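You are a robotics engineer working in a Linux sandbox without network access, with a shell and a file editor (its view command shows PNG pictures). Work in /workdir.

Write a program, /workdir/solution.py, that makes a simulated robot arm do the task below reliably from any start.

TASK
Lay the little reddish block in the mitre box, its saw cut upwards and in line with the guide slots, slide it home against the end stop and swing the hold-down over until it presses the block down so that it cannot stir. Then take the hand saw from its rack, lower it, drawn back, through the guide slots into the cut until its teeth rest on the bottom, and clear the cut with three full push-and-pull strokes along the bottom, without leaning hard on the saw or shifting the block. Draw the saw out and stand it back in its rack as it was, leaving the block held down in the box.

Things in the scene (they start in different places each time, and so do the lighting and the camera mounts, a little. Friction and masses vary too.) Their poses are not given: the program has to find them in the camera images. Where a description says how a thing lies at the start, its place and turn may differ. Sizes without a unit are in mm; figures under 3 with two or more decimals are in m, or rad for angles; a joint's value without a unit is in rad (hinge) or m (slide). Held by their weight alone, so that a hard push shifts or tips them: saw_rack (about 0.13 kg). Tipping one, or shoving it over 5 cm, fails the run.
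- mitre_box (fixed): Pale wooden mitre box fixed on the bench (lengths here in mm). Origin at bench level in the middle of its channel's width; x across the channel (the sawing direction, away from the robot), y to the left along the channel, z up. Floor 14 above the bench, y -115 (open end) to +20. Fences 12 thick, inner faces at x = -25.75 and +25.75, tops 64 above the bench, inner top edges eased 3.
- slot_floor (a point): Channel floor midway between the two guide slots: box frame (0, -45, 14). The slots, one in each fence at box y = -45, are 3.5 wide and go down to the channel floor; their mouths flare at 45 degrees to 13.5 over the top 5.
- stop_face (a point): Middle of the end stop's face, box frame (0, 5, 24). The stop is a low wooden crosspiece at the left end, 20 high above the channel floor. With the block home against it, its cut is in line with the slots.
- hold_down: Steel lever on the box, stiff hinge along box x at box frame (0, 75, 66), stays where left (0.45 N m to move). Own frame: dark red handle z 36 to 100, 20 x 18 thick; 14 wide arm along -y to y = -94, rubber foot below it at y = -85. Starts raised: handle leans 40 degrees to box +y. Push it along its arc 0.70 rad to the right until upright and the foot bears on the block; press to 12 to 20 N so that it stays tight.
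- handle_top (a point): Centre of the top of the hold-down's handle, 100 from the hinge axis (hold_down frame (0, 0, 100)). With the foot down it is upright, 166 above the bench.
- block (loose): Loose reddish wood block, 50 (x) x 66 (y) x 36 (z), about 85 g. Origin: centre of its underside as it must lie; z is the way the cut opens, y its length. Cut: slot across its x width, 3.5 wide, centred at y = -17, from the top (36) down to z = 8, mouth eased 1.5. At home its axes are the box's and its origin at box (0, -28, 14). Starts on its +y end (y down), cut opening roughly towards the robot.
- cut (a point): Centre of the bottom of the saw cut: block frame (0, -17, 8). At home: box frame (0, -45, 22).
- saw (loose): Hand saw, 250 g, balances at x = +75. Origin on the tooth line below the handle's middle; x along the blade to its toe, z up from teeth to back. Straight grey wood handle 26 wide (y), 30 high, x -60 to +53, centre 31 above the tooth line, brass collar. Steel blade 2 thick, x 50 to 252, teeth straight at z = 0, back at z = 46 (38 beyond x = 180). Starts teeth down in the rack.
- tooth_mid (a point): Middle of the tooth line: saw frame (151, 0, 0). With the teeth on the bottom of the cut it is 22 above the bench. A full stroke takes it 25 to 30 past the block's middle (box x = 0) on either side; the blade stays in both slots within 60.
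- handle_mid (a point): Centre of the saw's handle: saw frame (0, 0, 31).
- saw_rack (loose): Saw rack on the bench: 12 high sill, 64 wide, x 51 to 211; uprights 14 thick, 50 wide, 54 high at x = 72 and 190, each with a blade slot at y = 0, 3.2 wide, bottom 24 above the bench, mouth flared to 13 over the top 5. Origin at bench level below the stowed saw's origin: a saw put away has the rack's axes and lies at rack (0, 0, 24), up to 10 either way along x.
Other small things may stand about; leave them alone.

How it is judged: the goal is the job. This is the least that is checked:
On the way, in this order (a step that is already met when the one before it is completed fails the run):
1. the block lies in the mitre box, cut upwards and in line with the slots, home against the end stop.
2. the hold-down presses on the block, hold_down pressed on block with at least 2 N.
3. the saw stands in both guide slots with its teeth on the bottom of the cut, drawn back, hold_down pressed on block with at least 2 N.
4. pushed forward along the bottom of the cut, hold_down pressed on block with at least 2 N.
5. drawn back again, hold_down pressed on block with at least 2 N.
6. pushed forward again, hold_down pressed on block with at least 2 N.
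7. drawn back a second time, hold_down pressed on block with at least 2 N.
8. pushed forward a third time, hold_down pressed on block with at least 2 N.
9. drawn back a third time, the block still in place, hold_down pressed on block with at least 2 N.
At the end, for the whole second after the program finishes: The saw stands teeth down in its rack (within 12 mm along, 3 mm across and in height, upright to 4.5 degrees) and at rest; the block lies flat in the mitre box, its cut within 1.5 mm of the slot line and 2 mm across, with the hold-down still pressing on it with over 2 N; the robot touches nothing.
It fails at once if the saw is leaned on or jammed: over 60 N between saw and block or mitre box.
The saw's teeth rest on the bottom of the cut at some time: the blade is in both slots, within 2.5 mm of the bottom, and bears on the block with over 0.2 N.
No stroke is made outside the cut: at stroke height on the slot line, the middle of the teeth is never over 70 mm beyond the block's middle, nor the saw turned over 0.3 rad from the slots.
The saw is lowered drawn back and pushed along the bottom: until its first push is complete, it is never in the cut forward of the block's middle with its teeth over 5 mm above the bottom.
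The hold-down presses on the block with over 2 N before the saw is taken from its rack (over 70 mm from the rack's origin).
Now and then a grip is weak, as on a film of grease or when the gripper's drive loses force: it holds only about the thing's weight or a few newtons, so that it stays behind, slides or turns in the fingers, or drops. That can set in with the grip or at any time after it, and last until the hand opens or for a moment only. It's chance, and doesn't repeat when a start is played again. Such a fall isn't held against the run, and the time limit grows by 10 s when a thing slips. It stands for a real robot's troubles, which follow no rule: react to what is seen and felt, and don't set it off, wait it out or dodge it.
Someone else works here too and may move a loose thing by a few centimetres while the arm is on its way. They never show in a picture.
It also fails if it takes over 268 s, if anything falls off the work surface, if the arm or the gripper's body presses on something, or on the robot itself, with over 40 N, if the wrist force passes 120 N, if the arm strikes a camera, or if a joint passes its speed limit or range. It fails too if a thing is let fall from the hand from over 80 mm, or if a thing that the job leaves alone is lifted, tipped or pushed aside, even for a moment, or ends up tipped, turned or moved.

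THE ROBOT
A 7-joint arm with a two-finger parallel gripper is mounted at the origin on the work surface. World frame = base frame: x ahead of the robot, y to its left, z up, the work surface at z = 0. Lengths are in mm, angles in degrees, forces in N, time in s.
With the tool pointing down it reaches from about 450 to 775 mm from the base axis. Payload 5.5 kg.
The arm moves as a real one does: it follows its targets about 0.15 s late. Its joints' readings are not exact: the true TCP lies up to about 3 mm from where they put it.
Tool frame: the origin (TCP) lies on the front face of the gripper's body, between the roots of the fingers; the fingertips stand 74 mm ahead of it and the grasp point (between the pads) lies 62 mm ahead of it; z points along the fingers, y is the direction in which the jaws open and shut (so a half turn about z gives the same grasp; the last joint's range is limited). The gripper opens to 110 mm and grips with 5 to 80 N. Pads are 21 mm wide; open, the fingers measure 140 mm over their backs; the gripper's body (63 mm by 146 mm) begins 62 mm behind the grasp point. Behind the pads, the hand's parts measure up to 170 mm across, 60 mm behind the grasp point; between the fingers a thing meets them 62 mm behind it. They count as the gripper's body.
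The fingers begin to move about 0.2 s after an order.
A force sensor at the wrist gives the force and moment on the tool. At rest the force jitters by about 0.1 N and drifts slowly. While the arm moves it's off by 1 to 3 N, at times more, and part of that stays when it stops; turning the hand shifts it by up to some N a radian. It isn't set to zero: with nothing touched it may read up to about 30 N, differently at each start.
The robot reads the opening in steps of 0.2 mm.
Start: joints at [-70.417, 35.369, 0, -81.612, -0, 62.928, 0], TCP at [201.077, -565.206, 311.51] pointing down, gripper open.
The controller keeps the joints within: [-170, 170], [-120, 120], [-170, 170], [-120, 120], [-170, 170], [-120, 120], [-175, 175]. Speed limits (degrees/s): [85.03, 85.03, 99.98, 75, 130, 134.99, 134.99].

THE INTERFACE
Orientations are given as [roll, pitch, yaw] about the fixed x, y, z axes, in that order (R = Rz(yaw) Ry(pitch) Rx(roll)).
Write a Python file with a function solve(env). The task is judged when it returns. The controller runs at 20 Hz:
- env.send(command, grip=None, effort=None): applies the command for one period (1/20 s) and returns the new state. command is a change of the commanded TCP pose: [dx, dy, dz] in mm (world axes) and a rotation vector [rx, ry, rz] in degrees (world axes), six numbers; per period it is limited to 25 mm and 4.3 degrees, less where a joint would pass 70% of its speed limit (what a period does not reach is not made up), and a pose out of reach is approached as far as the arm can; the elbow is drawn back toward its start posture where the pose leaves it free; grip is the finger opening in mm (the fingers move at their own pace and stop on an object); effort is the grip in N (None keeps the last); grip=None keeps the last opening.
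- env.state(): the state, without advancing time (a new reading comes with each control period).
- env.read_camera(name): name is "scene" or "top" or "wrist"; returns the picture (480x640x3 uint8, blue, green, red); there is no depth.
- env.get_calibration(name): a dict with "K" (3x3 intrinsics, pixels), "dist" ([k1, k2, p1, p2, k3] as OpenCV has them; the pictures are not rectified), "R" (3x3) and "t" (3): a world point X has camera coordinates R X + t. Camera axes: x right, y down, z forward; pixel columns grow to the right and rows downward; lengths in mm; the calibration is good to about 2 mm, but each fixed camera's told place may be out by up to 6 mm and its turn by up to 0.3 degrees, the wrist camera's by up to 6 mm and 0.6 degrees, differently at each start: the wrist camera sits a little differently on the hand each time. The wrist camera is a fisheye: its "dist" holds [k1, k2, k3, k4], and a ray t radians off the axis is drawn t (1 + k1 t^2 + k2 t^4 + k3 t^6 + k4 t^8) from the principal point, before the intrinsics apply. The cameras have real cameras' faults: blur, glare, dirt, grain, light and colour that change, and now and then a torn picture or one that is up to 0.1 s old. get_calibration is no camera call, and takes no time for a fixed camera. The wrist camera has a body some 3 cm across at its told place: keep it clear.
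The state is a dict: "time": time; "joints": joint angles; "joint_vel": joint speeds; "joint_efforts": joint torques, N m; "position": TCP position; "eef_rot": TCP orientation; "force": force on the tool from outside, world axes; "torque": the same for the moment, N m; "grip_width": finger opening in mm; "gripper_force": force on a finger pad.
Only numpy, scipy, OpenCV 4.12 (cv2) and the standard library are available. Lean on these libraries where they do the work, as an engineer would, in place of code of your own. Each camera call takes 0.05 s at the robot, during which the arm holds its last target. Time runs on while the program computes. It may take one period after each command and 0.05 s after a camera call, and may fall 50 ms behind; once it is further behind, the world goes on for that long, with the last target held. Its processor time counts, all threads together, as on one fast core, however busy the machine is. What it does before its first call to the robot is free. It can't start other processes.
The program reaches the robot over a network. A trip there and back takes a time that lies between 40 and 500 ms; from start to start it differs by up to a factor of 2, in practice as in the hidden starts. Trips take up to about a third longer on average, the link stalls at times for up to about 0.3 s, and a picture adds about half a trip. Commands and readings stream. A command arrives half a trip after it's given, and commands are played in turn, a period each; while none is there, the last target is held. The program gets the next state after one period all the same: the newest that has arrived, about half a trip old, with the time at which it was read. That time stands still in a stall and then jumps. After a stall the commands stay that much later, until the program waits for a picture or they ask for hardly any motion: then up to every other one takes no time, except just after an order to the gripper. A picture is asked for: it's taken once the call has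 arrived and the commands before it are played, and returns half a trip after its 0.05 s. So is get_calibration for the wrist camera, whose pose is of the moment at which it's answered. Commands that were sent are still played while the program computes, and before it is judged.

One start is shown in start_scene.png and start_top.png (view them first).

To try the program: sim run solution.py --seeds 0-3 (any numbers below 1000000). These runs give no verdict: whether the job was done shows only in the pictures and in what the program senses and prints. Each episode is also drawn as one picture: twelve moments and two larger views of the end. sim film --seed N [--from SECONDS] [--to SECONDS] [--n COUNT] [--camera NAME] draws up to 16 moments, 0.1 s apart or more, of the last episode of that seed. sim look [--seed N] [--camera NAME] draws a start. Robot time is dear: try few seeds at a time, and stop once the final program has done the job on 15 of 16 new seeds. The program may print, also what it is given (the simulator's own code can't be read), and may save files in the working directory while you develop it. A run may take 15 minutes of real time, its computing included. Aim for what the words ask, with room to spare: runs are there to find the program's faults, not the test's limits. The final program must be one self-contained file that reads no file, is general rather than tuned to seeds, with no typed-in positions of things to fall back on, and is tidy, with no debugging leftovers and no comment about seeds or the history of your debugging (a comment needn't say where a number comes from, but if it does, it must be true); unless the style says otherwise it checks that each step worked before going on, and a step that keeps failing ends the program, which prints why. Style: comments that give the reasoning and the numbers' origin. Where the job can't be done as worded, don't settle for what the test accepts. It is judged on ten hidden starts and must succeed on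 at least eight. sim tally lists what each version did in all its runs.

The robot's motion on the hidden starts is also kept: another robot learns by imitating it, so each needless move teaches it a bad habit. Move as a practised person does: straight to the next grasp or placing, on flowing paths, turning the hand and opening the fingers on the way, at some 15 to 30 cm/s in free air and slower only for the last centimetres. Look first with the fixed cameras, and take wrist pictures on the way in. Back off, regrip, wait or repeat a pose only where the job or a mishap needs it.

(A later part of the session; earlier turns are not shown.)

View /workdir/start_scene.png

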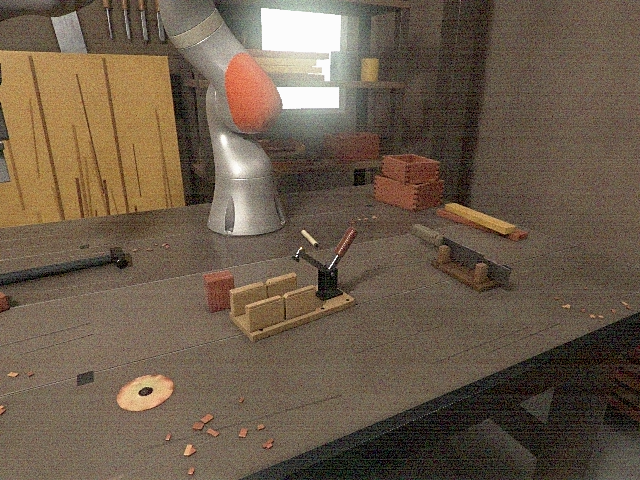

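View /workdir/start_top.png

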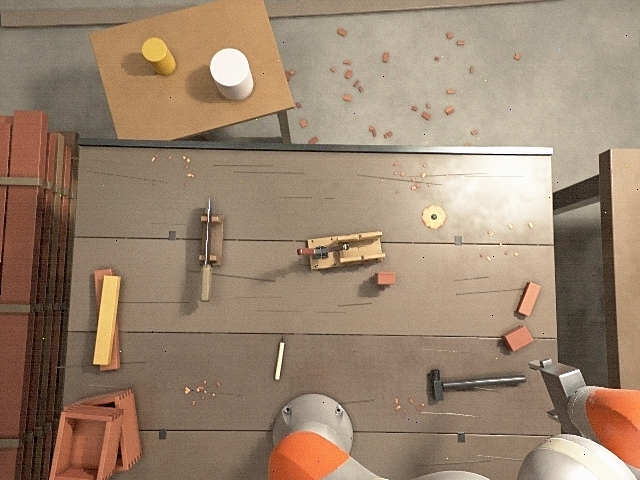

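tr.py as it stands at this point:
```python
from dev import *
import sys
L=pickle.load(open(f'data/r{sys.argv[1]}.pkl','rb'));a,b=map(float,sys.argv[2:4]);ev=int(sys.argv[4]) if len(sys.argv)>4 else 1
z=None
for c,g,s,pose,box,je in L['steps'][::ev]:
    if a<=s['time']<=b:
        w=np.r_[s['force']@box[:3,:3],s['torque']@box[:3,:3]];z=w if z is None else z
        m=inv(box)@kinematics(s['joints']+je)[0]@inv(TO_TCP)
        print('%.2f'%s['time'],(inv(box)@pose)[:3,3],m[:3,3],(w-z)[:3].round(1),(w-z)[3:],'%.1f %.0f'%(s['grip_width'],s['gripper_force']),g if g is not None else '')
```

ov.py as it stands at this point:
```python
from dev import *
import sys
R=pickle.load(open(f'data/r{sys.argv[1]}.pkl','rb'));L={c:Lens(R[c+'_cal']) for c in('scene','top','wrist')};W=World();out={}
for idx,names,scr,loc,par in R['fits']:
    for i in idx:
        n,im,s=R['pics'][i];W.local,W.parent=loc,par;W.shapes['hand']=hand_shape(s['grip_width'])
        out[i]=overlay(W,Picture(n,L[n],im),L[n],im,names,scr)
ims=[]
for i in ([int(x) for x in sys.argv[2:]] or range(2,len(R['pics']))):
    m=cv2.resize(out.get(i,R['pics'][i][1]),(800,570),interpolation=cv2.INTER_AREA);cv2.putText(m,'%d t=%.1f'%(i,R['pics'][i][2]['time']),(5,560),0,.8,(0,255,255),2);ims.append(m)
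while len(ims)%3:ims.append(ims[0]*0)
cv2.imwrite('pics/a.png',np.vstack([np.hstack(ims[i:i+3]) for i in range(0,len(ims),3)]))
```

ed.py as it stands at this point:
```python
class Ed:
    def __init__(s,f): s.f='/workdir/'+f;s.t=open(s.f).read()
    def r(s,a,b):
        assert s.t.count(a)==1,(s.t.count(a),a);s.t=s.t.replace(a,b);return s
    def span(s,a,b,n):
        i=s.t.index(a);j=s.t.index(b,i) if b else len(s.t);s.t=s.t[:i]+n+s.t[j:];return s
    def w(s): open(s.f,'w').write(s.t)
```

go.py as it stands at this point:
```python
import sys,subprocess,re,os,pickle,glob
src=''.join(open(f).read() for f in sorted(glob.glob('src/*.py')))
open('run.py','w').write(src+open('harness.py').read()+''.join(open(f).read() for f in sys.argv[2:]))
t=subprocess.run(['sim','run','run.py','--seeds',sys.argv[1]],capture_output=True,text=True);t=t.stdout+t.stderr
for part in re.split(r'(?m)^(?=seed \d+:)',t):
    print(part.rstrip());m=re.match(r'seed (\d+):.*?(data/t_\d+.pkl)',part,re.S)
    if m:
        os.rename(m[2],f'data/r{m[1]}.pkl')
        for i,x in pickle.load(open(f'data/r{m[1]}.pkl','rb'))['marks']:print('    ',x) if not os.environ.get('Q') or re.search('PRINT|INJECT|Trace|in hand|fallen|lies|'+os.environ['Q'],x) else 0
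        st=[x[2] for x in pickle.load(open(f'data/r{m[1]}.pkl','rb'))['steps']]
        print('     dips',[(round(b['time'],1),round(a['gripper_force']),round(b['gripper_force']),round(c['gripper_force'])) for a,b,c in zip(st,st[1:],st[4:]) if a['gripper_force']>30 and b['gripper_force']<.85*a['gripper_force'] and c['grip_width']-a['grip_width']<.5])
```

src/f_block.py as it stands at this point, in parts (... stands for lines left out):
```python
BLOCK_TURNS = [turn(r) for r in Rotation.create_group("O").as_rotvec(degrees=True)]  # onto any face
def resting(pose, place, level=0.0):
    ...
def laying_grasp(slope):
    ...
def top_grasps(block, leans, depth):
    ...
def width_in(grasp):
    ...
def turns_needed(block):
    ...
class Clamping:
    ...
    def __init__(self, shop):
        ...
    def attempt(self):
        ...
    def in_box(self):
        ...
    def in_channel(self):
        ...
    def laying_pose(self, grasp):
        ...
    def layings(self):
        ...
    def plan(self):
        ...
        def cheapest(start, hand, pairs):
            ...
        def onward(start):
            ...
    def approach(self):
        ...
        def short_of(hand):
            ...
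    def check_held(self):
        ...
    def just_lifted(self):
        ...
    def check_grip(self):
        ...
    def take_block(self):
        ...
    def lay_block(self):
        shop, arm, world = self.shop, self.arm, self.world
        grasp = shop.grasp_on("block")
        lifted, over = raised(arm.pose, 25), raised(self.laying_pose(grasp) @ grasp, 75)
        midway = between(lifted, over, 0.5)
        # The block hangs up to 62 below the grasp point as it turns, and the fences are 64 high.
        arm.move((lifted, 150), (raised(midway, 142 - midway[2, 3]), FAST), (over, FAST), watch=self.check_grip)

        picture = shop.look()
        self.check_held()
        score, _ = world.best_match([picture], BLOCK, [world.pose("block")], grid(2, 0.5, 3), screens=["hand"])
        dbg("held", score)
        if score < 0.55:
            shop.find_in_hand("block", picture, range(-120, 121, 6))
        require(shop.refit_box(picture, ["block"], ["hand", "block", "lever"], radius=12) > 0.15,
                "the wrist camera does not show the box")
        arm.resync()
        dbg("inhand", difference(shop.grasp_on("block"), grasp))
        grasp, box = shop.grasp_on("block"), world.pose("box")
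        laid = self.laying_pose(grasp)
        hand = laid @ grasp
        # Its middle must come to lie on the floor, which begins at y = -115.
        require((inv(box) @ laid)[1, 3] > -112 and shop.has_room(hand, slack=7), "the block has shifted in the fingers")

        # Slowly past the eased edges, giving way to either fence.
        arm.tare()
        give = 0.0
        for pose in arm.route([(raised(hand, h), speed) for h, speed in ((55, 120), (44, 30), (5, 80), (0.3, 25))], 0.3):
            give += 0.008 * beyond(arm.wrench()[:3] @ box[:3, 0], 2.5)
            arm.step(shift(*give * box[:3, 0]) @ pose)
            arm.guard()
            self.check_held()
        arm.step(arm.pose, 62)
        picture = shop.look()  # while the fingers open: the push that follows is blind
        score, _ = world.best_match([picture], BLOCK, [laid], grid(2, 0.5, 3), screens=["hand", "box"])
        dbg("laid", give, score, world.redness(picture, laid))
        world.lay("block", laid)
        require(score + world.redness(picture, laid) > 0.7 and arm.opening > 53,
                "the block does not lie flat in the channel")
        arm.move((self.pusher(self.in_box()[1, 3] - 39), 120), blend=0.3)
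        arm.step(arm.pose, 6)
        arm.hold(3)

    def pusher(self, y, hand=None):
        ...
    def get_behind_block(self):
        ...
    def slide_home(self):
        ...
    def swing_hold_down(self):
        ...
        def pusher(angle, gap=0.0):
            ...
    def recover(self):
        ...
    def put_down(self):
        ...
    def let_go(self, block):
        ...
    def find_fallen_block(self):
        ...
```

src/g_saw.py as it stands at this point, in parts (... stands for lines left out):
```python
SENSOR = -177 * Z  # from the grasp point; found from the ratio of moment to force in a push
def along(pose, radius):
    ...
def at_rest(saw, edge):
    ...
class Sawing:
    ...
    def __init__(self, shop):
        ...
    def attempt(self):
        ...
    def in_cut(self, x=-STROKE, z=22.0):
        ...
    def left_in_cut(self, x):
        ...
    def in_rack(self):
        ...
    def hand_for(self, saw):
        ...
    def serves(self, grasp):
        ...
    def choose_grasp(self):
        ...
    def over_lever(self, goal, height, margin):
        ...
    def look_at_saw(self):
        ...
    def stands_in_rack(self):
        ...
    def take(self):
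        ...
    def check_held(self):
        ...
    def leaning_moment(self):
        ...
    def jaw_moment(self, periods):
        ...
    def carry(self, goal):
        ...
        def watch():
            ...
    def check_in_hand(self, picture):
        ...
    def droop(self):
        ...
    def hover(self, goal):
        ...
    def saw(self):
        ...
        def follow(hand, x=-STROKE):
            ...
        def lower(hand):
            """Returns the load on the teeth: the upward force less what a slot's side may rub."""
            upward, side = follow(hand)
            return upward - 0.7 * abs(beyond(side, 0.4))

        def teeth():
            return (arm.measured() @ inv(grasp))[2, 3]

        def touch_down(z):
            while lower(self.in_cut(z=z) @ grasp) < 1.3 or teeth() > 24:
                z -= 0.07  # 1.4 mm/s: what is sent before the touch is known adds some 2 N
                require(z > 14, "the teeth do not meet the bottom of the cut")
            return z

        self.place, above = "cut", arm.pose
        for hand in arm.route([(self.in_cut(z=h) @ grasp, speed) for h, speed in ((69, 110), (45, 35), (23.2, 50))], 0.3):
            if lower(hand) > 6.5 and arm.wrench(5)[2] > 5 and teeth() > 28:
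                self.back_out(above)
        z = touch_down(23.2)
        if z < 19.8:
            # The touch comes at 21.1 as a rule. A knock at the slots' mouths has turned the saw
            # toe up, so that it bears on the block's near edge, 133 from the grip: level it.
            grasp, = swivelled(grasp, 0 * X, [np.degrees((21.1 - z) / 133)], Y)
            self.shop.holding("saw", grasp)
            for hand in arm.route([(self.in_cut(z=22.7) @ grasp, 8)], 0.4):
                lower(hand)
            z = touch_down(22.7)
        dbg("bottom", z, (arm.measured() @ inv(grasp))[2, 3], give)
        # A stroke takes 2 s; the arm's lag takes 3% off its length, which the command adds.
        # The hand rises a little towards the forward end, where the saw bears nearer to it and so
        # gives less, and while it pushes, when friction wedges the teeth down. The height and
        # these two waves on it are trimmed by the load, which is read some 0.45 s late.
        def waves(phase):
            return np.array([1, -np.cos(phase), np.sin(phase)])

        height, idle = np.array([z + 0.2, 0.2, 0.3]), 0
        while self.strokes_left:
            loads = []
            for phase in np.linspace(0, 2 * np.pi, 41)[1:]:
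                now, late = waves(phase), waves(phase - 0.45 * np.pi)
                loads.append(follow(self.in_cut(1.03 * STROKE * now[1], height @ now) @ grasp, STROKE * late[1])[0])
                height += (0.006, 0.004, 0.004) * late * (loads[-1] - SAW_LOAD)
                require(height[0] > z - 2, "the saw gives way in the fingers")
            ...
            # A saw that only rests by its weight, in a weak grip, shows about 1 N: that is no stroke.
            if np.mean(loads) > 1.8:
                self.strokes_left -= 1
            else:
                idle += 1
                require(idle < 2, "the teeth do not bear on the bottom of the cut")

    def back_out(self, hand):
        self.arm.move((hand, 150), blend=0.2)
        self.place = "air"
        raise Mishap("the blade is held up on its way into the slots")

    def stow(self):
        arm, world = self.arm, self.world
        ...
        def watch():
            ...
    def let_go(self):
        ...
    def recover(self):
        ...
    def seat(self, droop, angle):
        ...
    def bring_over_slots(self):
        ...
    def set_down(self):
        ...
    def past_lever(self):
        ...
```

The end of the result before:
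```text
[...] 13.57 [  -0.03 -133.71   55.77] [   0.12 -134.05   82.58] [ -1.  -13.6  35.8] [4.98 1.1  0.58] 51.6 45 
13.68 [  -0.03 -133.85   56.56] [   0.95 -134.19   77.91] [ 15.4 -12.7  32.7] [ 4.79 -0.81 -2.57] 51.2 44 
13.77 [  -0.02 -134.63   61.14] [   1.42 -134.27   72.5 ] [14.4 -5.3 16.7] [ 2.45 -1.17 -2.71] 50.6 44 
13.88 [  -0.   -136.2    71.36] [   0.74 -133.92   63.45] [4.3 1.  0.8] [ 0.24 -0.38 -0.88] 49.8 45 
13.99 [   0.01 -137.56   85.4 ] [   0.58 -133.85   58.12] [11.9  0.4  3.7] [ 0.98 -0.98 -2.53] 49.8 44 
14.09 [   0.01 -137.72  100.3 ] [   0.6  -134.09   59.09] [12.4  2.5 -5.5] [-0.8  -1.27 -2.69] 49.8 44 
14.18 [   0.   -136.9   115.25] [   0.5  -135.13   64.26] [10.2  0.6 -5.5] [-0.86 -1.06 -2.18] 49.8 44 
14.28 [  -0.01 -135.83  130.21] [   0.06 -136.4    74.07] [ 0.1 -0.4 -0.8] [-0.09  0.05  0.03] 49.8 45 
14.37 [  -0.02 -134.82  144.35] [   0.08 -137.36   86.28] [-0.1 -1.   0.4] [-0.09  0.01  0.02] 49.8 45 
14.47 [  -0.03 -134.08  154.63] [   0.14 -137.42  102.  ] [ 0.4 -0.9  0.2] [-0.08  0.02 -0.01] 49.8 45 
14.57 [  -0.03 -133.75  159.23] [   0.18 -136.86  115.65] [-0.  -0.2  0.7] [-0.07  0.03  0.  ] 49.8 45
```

```bash
cd /workdir && python3 - <<'E'
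import pickle,glob,numpy as np
for sd in range(24):
    R=pickle.load(open(f'data/r{sd}.pkl','rb'));S=[x[2] for x in R['steps']]
    f=[s['gripper_force'] for s in S if abs(s['grip_width']-25.7)<1 and s['gripper_force']>5]
    w=[s['grip_width'] for s in S if abs(s['grip_width']-50)<3 and s['gripper_force']>15]
    print(sd,np.percentile(f or [0],(5,50,95)).round(),np.percentile(w or [0],(5,50,98)).round(1))
E
python3 tr.py 18 7.9 11.8 3 | awk '{print $1,$(NF-1),$NF}' | tr '\n' ';'; python3 ov.py 18 2 5 6 7 8 9
```

View /workdir/pics/a.png

```text
0 [80. 80. 80.] [49.8 49.8 49.8]
1 [80. 80. 80.] [49.8 49.8 49.8]
2 [15. 80. 80.] [49.8 49.8 49.8]
3 [80. 80. 80.] [49.8 49.8 49.8]
4 [ 7. 80. 80.] [49.8 49.8 49.8]
5 [80. 80. 80.] [49.8 49.8 49.8]
6 [80. 80. 80.] [49.8 49.8 49.8]
7 [79. 80. 80.] [49.8 49.8 49.8]
8 [ 7. 80. 80.] [49.8 49.8 49.8]
9 [79. 79. 79.] [49.4 49.4 49.8]
10 [ 7. 80. 80.] [49.8 49.8 50. ]
11 [80. 80. 80.] [49.8 49.8 50. ]
12 [80. 80. 80.] [49.8 49.8 49.8]
13 [79. 79. 79.] [49.8 49.8 49.8]
14 [80. 80. 80.] [49.8 49.8 49.8]
15 [80. 80. 80.] [49.8 49.8 49.8]
16 [80. 80. 80.] [49.8 49.8 50. ]
17 [80. 80. 80.] [49.8 49.8 49.8]
18 [68. 80. 80.] [49.8 49.8 51.6]
19 [80. 80. 80.] [49.8 49.8 50. ]
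20 [ 5. 80. 80.] [49.8 49.8 50.4]
21 [80. 80. 80.] [50. 50. 50.]
22 [80. 80. 80.] [49.8 49.8 49.8]
23 [80. 80. 80.] [49.8 49.8 49.8]
7.90 74.1 2;8.07 74.1 2;8.22 62.4 0;8.35 49.8 45;8.50 50.0 26;8.66 50.0 23;8.78 50.0 23;8.97 50.0 23;9.09 50.0 23;9.26 50.0 23;9.38 50.0 23;9.56 50.0 23;9.69 50.0 23;9.86 50.0 45;10.02 51.4 46;10.17 51.6 44;10.31 51.6 44;10.47 51.6 44;10.61 51.6 44;10.76 51.6 44;10.90 51.6 44;11.03 51.6 44;11.22 51.6 44;11.36 51.6 44;
```

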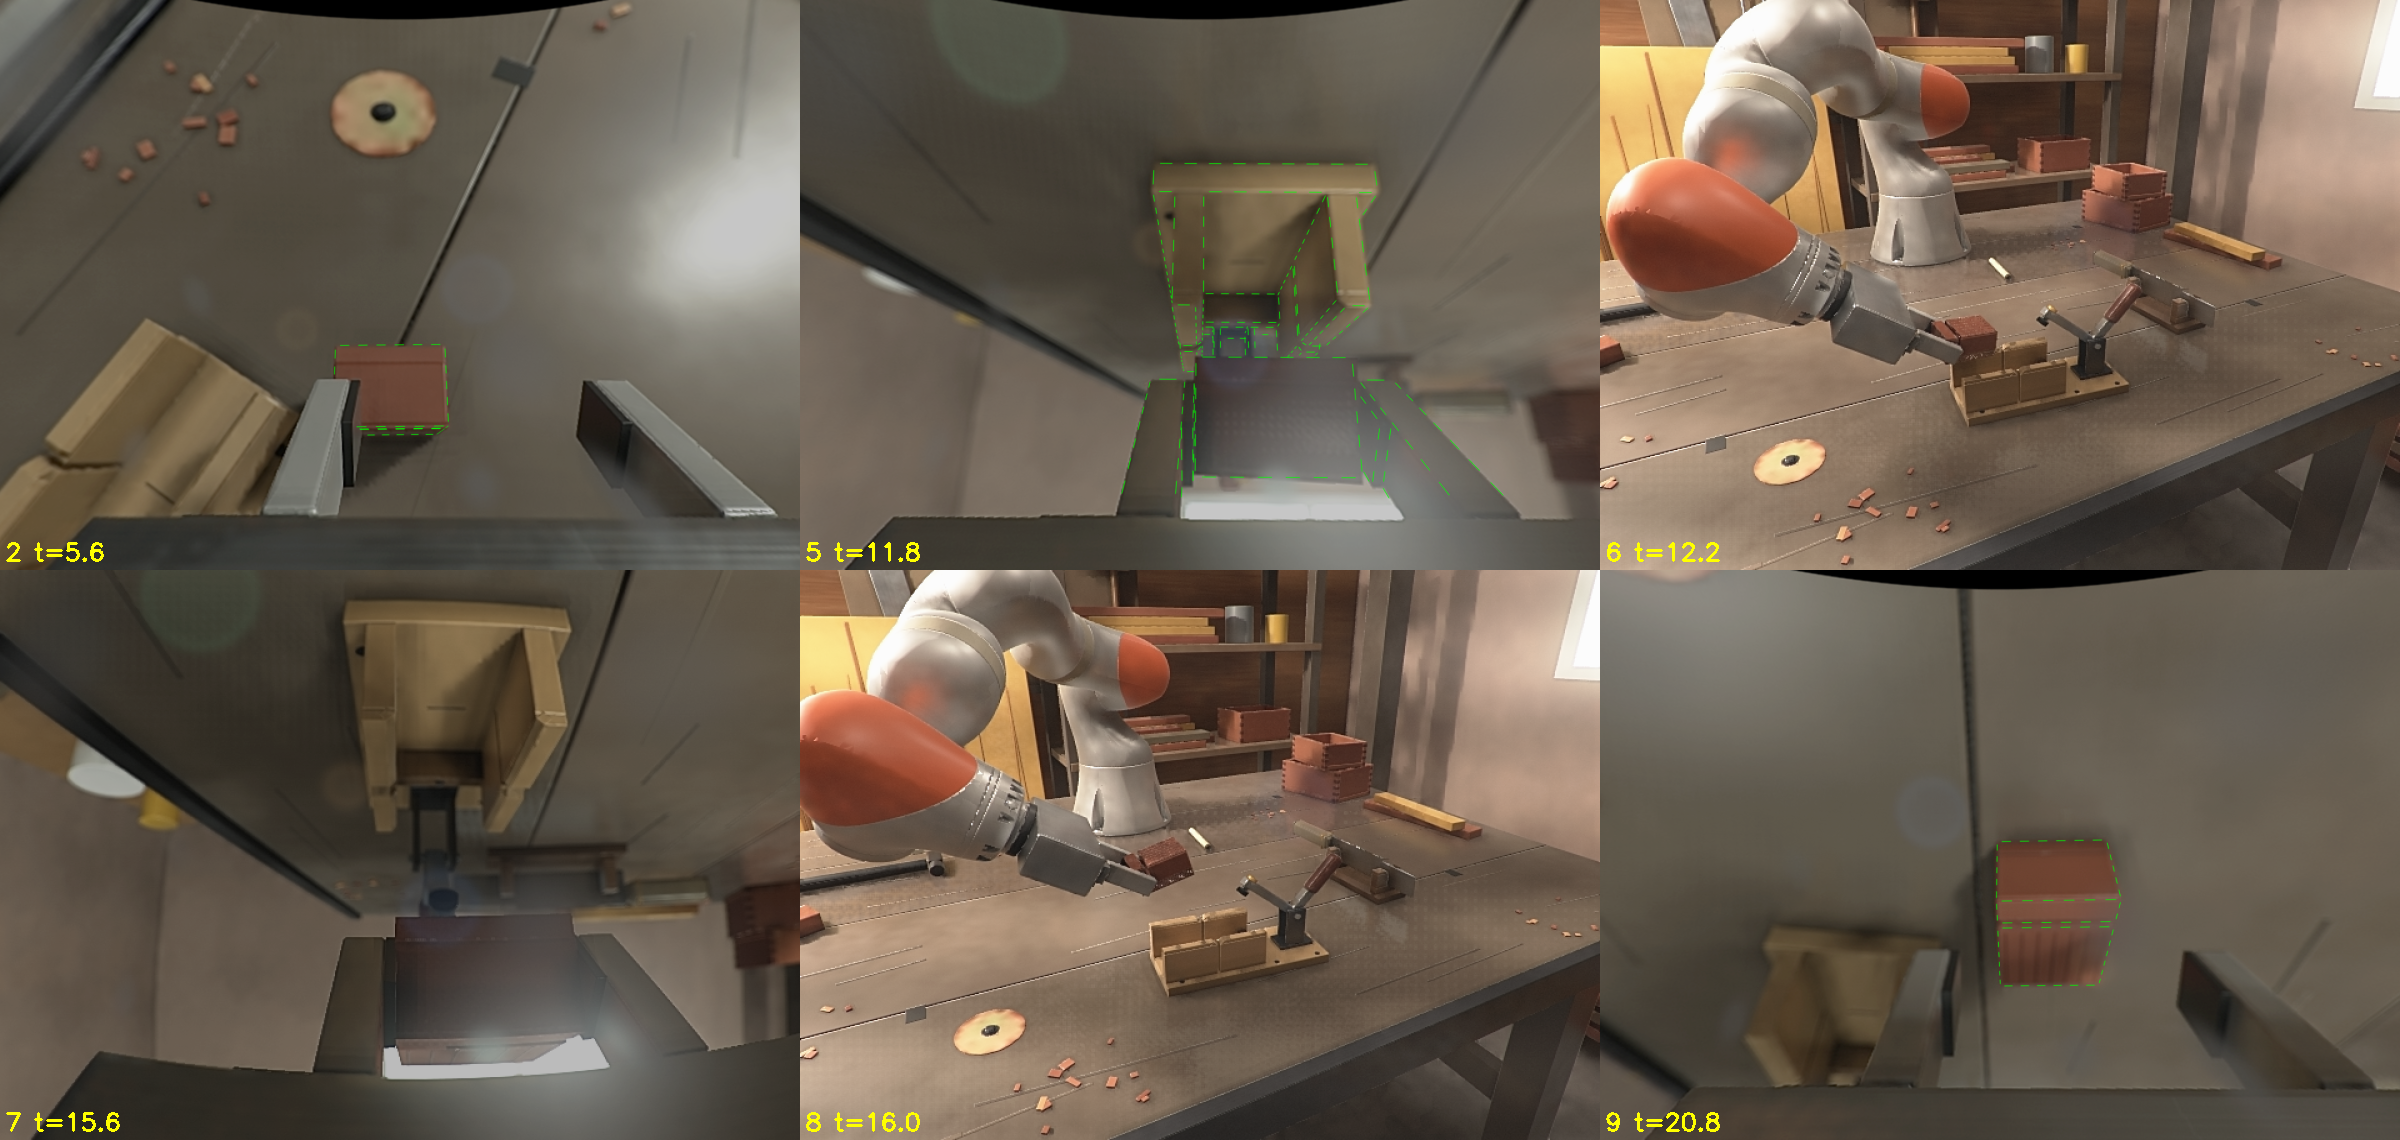

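```bash
cd /workdir && python3 tr.py 18 8.9 10.7 2 | cut -c1-150
```

```text
8.97 [ -75.22 -149.27   90.92] [ -80.69 -150.39   62.87] [0. 0. 0.] [0. 0. 0.] 50.0 23 
9.06 [ -72.36 -148.68   95.16] [ -80.38 -150.18   69.51] [-0.6  0.9  0.4] [-0.03  0.    0.01] 50.0 23 
9.14 [ -69.49 -148.09   99.35] [ -79.59 -149.95   76.55] [-0.8  0.6  1.4] [-0.07 -0.01  0.01] 50.0 23 
9.26 [ -66.56 -147.49  103.64] [ -77.62 -149.54   84.68] [-0.3  0.8  1.6] [-0.15 -0.03  0.01] 50.0 23 
9.35 [ -63.47 -146.85  108.15] [ -75.46 -149.21   89.4 ] [-0.3  0.6  1.5] [-0.22 -0.03 -0.  ] 50.0 23 
9.42 [ -60.14 -146.17  113.02] [ -73.69 -148.92   92.4 ] [-1.1  0.6  0.5] [-0.28 -0.06 -0.  ] 50.0 23 
9.56 [ -56.42 -145.41  118.47] [ -69.65 -148.22   98.57] [-0.4  0.3  1.7] [-0.4  -0.07 -0.01] 50.0 23 
9.65 [ -52.1  -144.52  124.79] [ -66.94 -147.69  102.58] [0.4 0.6 1.5] [-0.49 -0.09 -0.01] 50.0 23 
9.73 [ -47.04 -143.48  131.7 ] [ -64.35 -147.17  106.36] [-1.5  0.6  0.6] [-0.54 -0.11 -0.02] 50.0 23 
9.86 [ -41.4  -142.32  136.62] [ -61.35 -146.65  111.87] [-17.5 -10.  -12.1] [-3.34  4.5  -0.64] 50.0 45 
9.97 [ -35.64 -141.14  137.07] [ -59.07 -146.59  116.75] [-26.  -13.4 -12.6] [-4.55  6.77 -0.4 ] 50.6 47 
10.07 [ -30.12 -140.01  133.9 ] [ -52.67 -145.04  123.89] [1.9 1.9 2.5] [-0.95 -0.34 -0.02] 51.6 44 
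10.17 [ -24.95 -138.95  129.83] [ -46.39 -143.39  130.44] [-1.3  1.1  2.5] [-1.15 -0.22  0.03] 51.6 44 
10.26 [ -20.11 -137.96  125.99] [ -41.15 -142.26  133.75] [-0.5  0.8  2.1] [-1.31 -0.24 -0.  ] 51.6 44 
10.36 [ -15.57 -137.03  122.38] [ -35.4  -140.94  133.98] [-1.9  1.   2.2] [-1.47 -0.3   0.  ] 51.6 44 
10.47 [ -11.32 -136.16  119.01] [ -29.37 -139.64  131.33] [0.  1.1 1.8] [-1.66 -0.32  0.01] 51.6 44 
10.57 [  -7.35 -135.34  115.84] [ -24.13 -138.48  127.96] [-0.8  1.8  1.4] [-1.84 -0.34  0.02] 51.6 44 
10.66 [  -3.8  -134.61  113.02] [ -19.64 -137.49  124.77] [-0.5  1.7  1.8] [-1.94 -0.37  0.01] 51.6 44
```

```bash
cd /workdir && python3 - <<'E'
from ed import Ed
Ed('src/f_block.py').span('''        lifted, over = raised(arm.pose, 25)''','''        arm.move((lifted, 150)''','''        # The block hangs up to 62 below the grasp point as it turns, and the fences are 64 high:
        # the nearer to them it stands, the more of that height must be gained straight away.
        gap = BOX.distance(apply(inv(world.pose("box")), arm.pose[:3, 3]))
        lifted, over = raised(arm.pose, np.clip(150 - gap, 35, 84)), raised(self.laying_pose(grasp) @ grasp, 75)
        midway = between(lifted, over, 0.5)
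''').r('''        require((inv(box) @ laid)[1, 3] > -112 and shop.has_room(hand, slack=7), "the block has shifted in the fingers")''','''        require((inv(box) @ laid)[1, 3] > -112 and shop.has_room(hand, slack=7), "the block has shifted in the fingers")
        require(abs(arm.opening - 50) < 1, "the block is askew between the pads")''').w()
Ed('src/g_saw.py').span('''        def touch_down(z):''','''        z = touch_down(23.2)''','''        def touch_down(z):
            """Creep down until the load is 1 N above what was read just clear of the bottom."""
            unloaded = np.clip(np.median(clear[-6:]), -1, 2)
            while lower(self.in_cut(z=z) @ grasp) < unloaded + 1 or teeth() > 24:
                z -= 0.07  # 1.4 mm/s: what is sent before the touch is known adds some 2 N
                require(z > 14, "the teeth do not meet the bottom of the cut")
            return z

        self.place, above, clear = "cut", arm.pose, []
        for hand in arm.route([(self.in_cut(z=h) @ grasp, speed) for h, speed in ((69, 110), (45, 35), (23.2, 50))], 0.3):
            clear.append(lower(hand))
            if clear[-1] > 6.5 and arm.wrench(5)[2] > 5 and teeth() > 28:
                self.back_out(above)
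        dbg("unloaded", np.median(clear[-6:]))
''').r('height, idle = np.array([z + 0.2, 0.2, 0.3]), 0','height = np.array([z + 0.2, 0.2, 0.3])').r('(0.006, 0.004, 0.004)','(0.008, 0.004, 0.004)').r('require(height[0] > z - 2, "the saw gives way in the fingers")','require(height[0] > min(z - 1.2, 20.2), "the saw gives way in the fingers")').span('''            else:
                idle += 1''','''
    def back_out''','').w()
E
python3 - <<'E'
import pickle,cv2,numpy as np
ims=[]
for sd in range(24):
    R=pickle.load(open(f'/workdir/data/r{sd}.pkl','rb'));m=cv2.resize(R['pics'][1][1],(480,360),interpolation=cv2.INTER_AREA);cv2.putText(m,str(sd),(5,30),0,1,(0,255,255),2);ims.append(m)
cv2.imwrite('/workdir/pics/a.png',np.vstack([np.hstack(ims[i:i+4]) for i in range(4,24,4)]))
E
Q='home|pressed|bottom|unloaded|stroke' python3 go.py 17,18,24,25,26
```

View /workdir/pics/a.png

```text

seed 17: ran (53.14 s, 1.31 s of it while the program computed)
  peaks (forces smoothed over 0.04 s; joint_speed as a share of its limit): {'wrist_N': 30.62, 'joint_speed': 0.57}
  printed:
    data/t_525509.pkl
     19.6 home 3.32 -60.54
     26.6 pressed 2.68 [ 3.01 15.36 -2.66]
     37.5 unloaded 2.58
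     37.9 bottom 22.78 23.64 -0.0
     39.9 stroke [ 8.1  8.4  7.7  8.1  9.1 10.8 12.6 13.8  5.8  4.6] [24.67  0.31  0.51] -0.11
     41.9 stroke [2.6 1.1 0.1 0.3 0.3 0.2 2.  3.9 4.1 4.2] [24.16  0.45  0.37] -0.16
     43.9 stroke [4.  2.3 1.5 1.7 1.7 2.6 4.  5.9 4.2 4.7] [24.11  0.59  0.29] -0.17
     51.7 PRINT Done: the block is held down, the cut has had three strokes and the saw is in its rack.
     dips [(36.6, 80, 28, 80)]
seed 18: ran (52.38 s, 1.34 s of it while the program computed)
  peaks (forces smoothed over 0.04 s; joint_speed as a share of its limit): {'wrist_N': 19.97, 'joint_speed': 0.57}; upsets: ['block was moved 35 mm at 4.0 s']
  printed:
    data/t_519587.pkl
     18.7 home 3.66 -60.15
     25.8 pressed 2.82 [ 4.39 15.06 -0.78]
     36.0 unloaded 0.26
     37.5 bottom 21.24 21.91 0.0
     39.5 stroke [1.9 3.2 4.3 4.8 4.  4.2 4.5 5.4 2.8 3.1] [21.59  0.22  0.37] 0.0
     41.5 stroke [3.4 3.2 2.4 2.9 2.7 2.4 3.  4.8 3.1 3. ] [21.46  0.25  0.34] 0.0
     43.5 stroke [3.9 2.8 3.  3.9 4.  3.  4.1 5.3 3.  3.6] [21.54  0.28  0.35] 0.0
     50.9 PRINT Done: the block is held down, the cut has had three strokes and the saw is in its rack.
     dips []
seed 24: ran (88.55 s, 1.54 s of it while the program computed)
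  peaks (forces smoothed over 0.04 s; joint_speed as a share of its limit): {'wrist_N': 19.65, 'joint_speed': 0.57}; upsets: ['block was moved 35 mm at 2.8 s']
  printed:
    data/t_539874.pkl
     20.3 home 2.36 -61.27
     27.5 pressed 3.0 [ 2.6  15.15 -1.51]
     37.3 unloaded -3.58
     38.2 bottom 22.01 22.42 -1.58
     40.2 stroke [ 1.4  0.8  0.8  1.   0.2  0.6  0.5 -0.3 -0.4  0.4] [21.18  0.16  0.3 ] -2.05
     41.9 PRINT sawing: the saw gives way in the fingers
     51.1 unloaded -3.25
     52.1 bottom 21.87 22.28 -1.58
     54.1 stroke [ 1.   0.7  0.7  0.8  0.8  1.2 -0.2  1.2 -0.3 -1.3] [21.05  0.18  0.34] -1.99
     55.7 PRINT sawing: the saw gives way in the fingers
     65.1 unloaded -0.27
     67.3 bottom 20.19 20.63 -2.06
     69.3 stroke [ 0.9  0.7  1.1  1.3  0.7  1.3  0.7  0.4 -2.  -0.9] [19.41  0.16  0.36] -2.51
     70.2 PRINT sawing: the saw gives way in the fingers
     80.4 unloaded 0.39
     87.0 PRINT sawing: the teeth do not meet the bottom of the cut
     87.0 PRINT Stopped: sawing failed 4 times.
     dips []
seed 25: ran (54.89 s, 1.3 s of it while the program computed)
  peaks (forces smoothed over 0.04 s; joint_speed as a share of its limit): {'wrist_N': 18.99, 'joint_speed': 0.57}
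  printed:
    data/t_518552.pkl
     21.5 home 6.42 -57.5
     28.5 pressed 3.03 [ 3.75 15.1  -1.34]
     38.5 unloaded -0.09
     39.7 bottom 21.45 22.03 -0.0
     41.8 stroke [1.3 2.7 4.  3.8 2.9 3.2 3.3 5.4 3.5 3.7] [21.62  0.22  0.31] -0.0
     43.8 stroke [3.8 3.7 2.6 3.6 3.  3.3 4.  5.1 3.  3.9] [21.58  0.24  0.3 ] -0.0
     45.8 stroke [3.1 3.1 3.1 4.1 3.8 2.4 3.3 4.6 3.4 3.3] [21.58  0.24  0.31] -0.0
     53.4 PRINT Done: the block is held down, the cut has had three strokes and the saw is in its rack.
     dips []
seed 26: ran (52.72 s, 1.27 s of it while the program computed)
  peaks (forces smoothed over 0.04 s; joint_speed as a share of its limit): {'wrist_N': 19.77, 'joint_speed': 0.55}
  printed:
    data/t_526434.pkl
seed 17 drawn, picture: /workdir/pics/film_73_17.png
seed 18 drawn, picture: /workdir/pics/film_73_18.png
seed 24 drawn, picture: /workdir/pics/film_73_24.png
seed 25 drawn, picture: /workdir/pics/film_73_25.png
seed 26 drawn, picture: /workdir/pics/film_73_26.png
5 run
     17.1 home 2.77 -61.17
     24.7 pressed 3.38 [ 3.66 15.09 -0.36]
     35.4 unloaded 0.49
     37.1 bottom 20.89 21.54 0.0
     39.1 stroke [2.  2.9 4.3 4.8 4.1 4.3 5.3 6.  4.3 4.5] [21.37  0.27  0.34] 0.0
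     41.1 stroke [3.8 2.9 3.1 3.4 2.9 2.1 2.2 2.9 2.9 3.2] [21.22  0.26  0.3 ] 0.0
     43.1 stroke [3.7 3.5 3.2 3.6 3.6 4.  4.  4.2 3.9 3.2] [21.29  0.3   0.3 ] 0.0
     51.0 PRINT Done: the block is held down, the cut has had three strokes and the saw is in its rack.
     dips []
```

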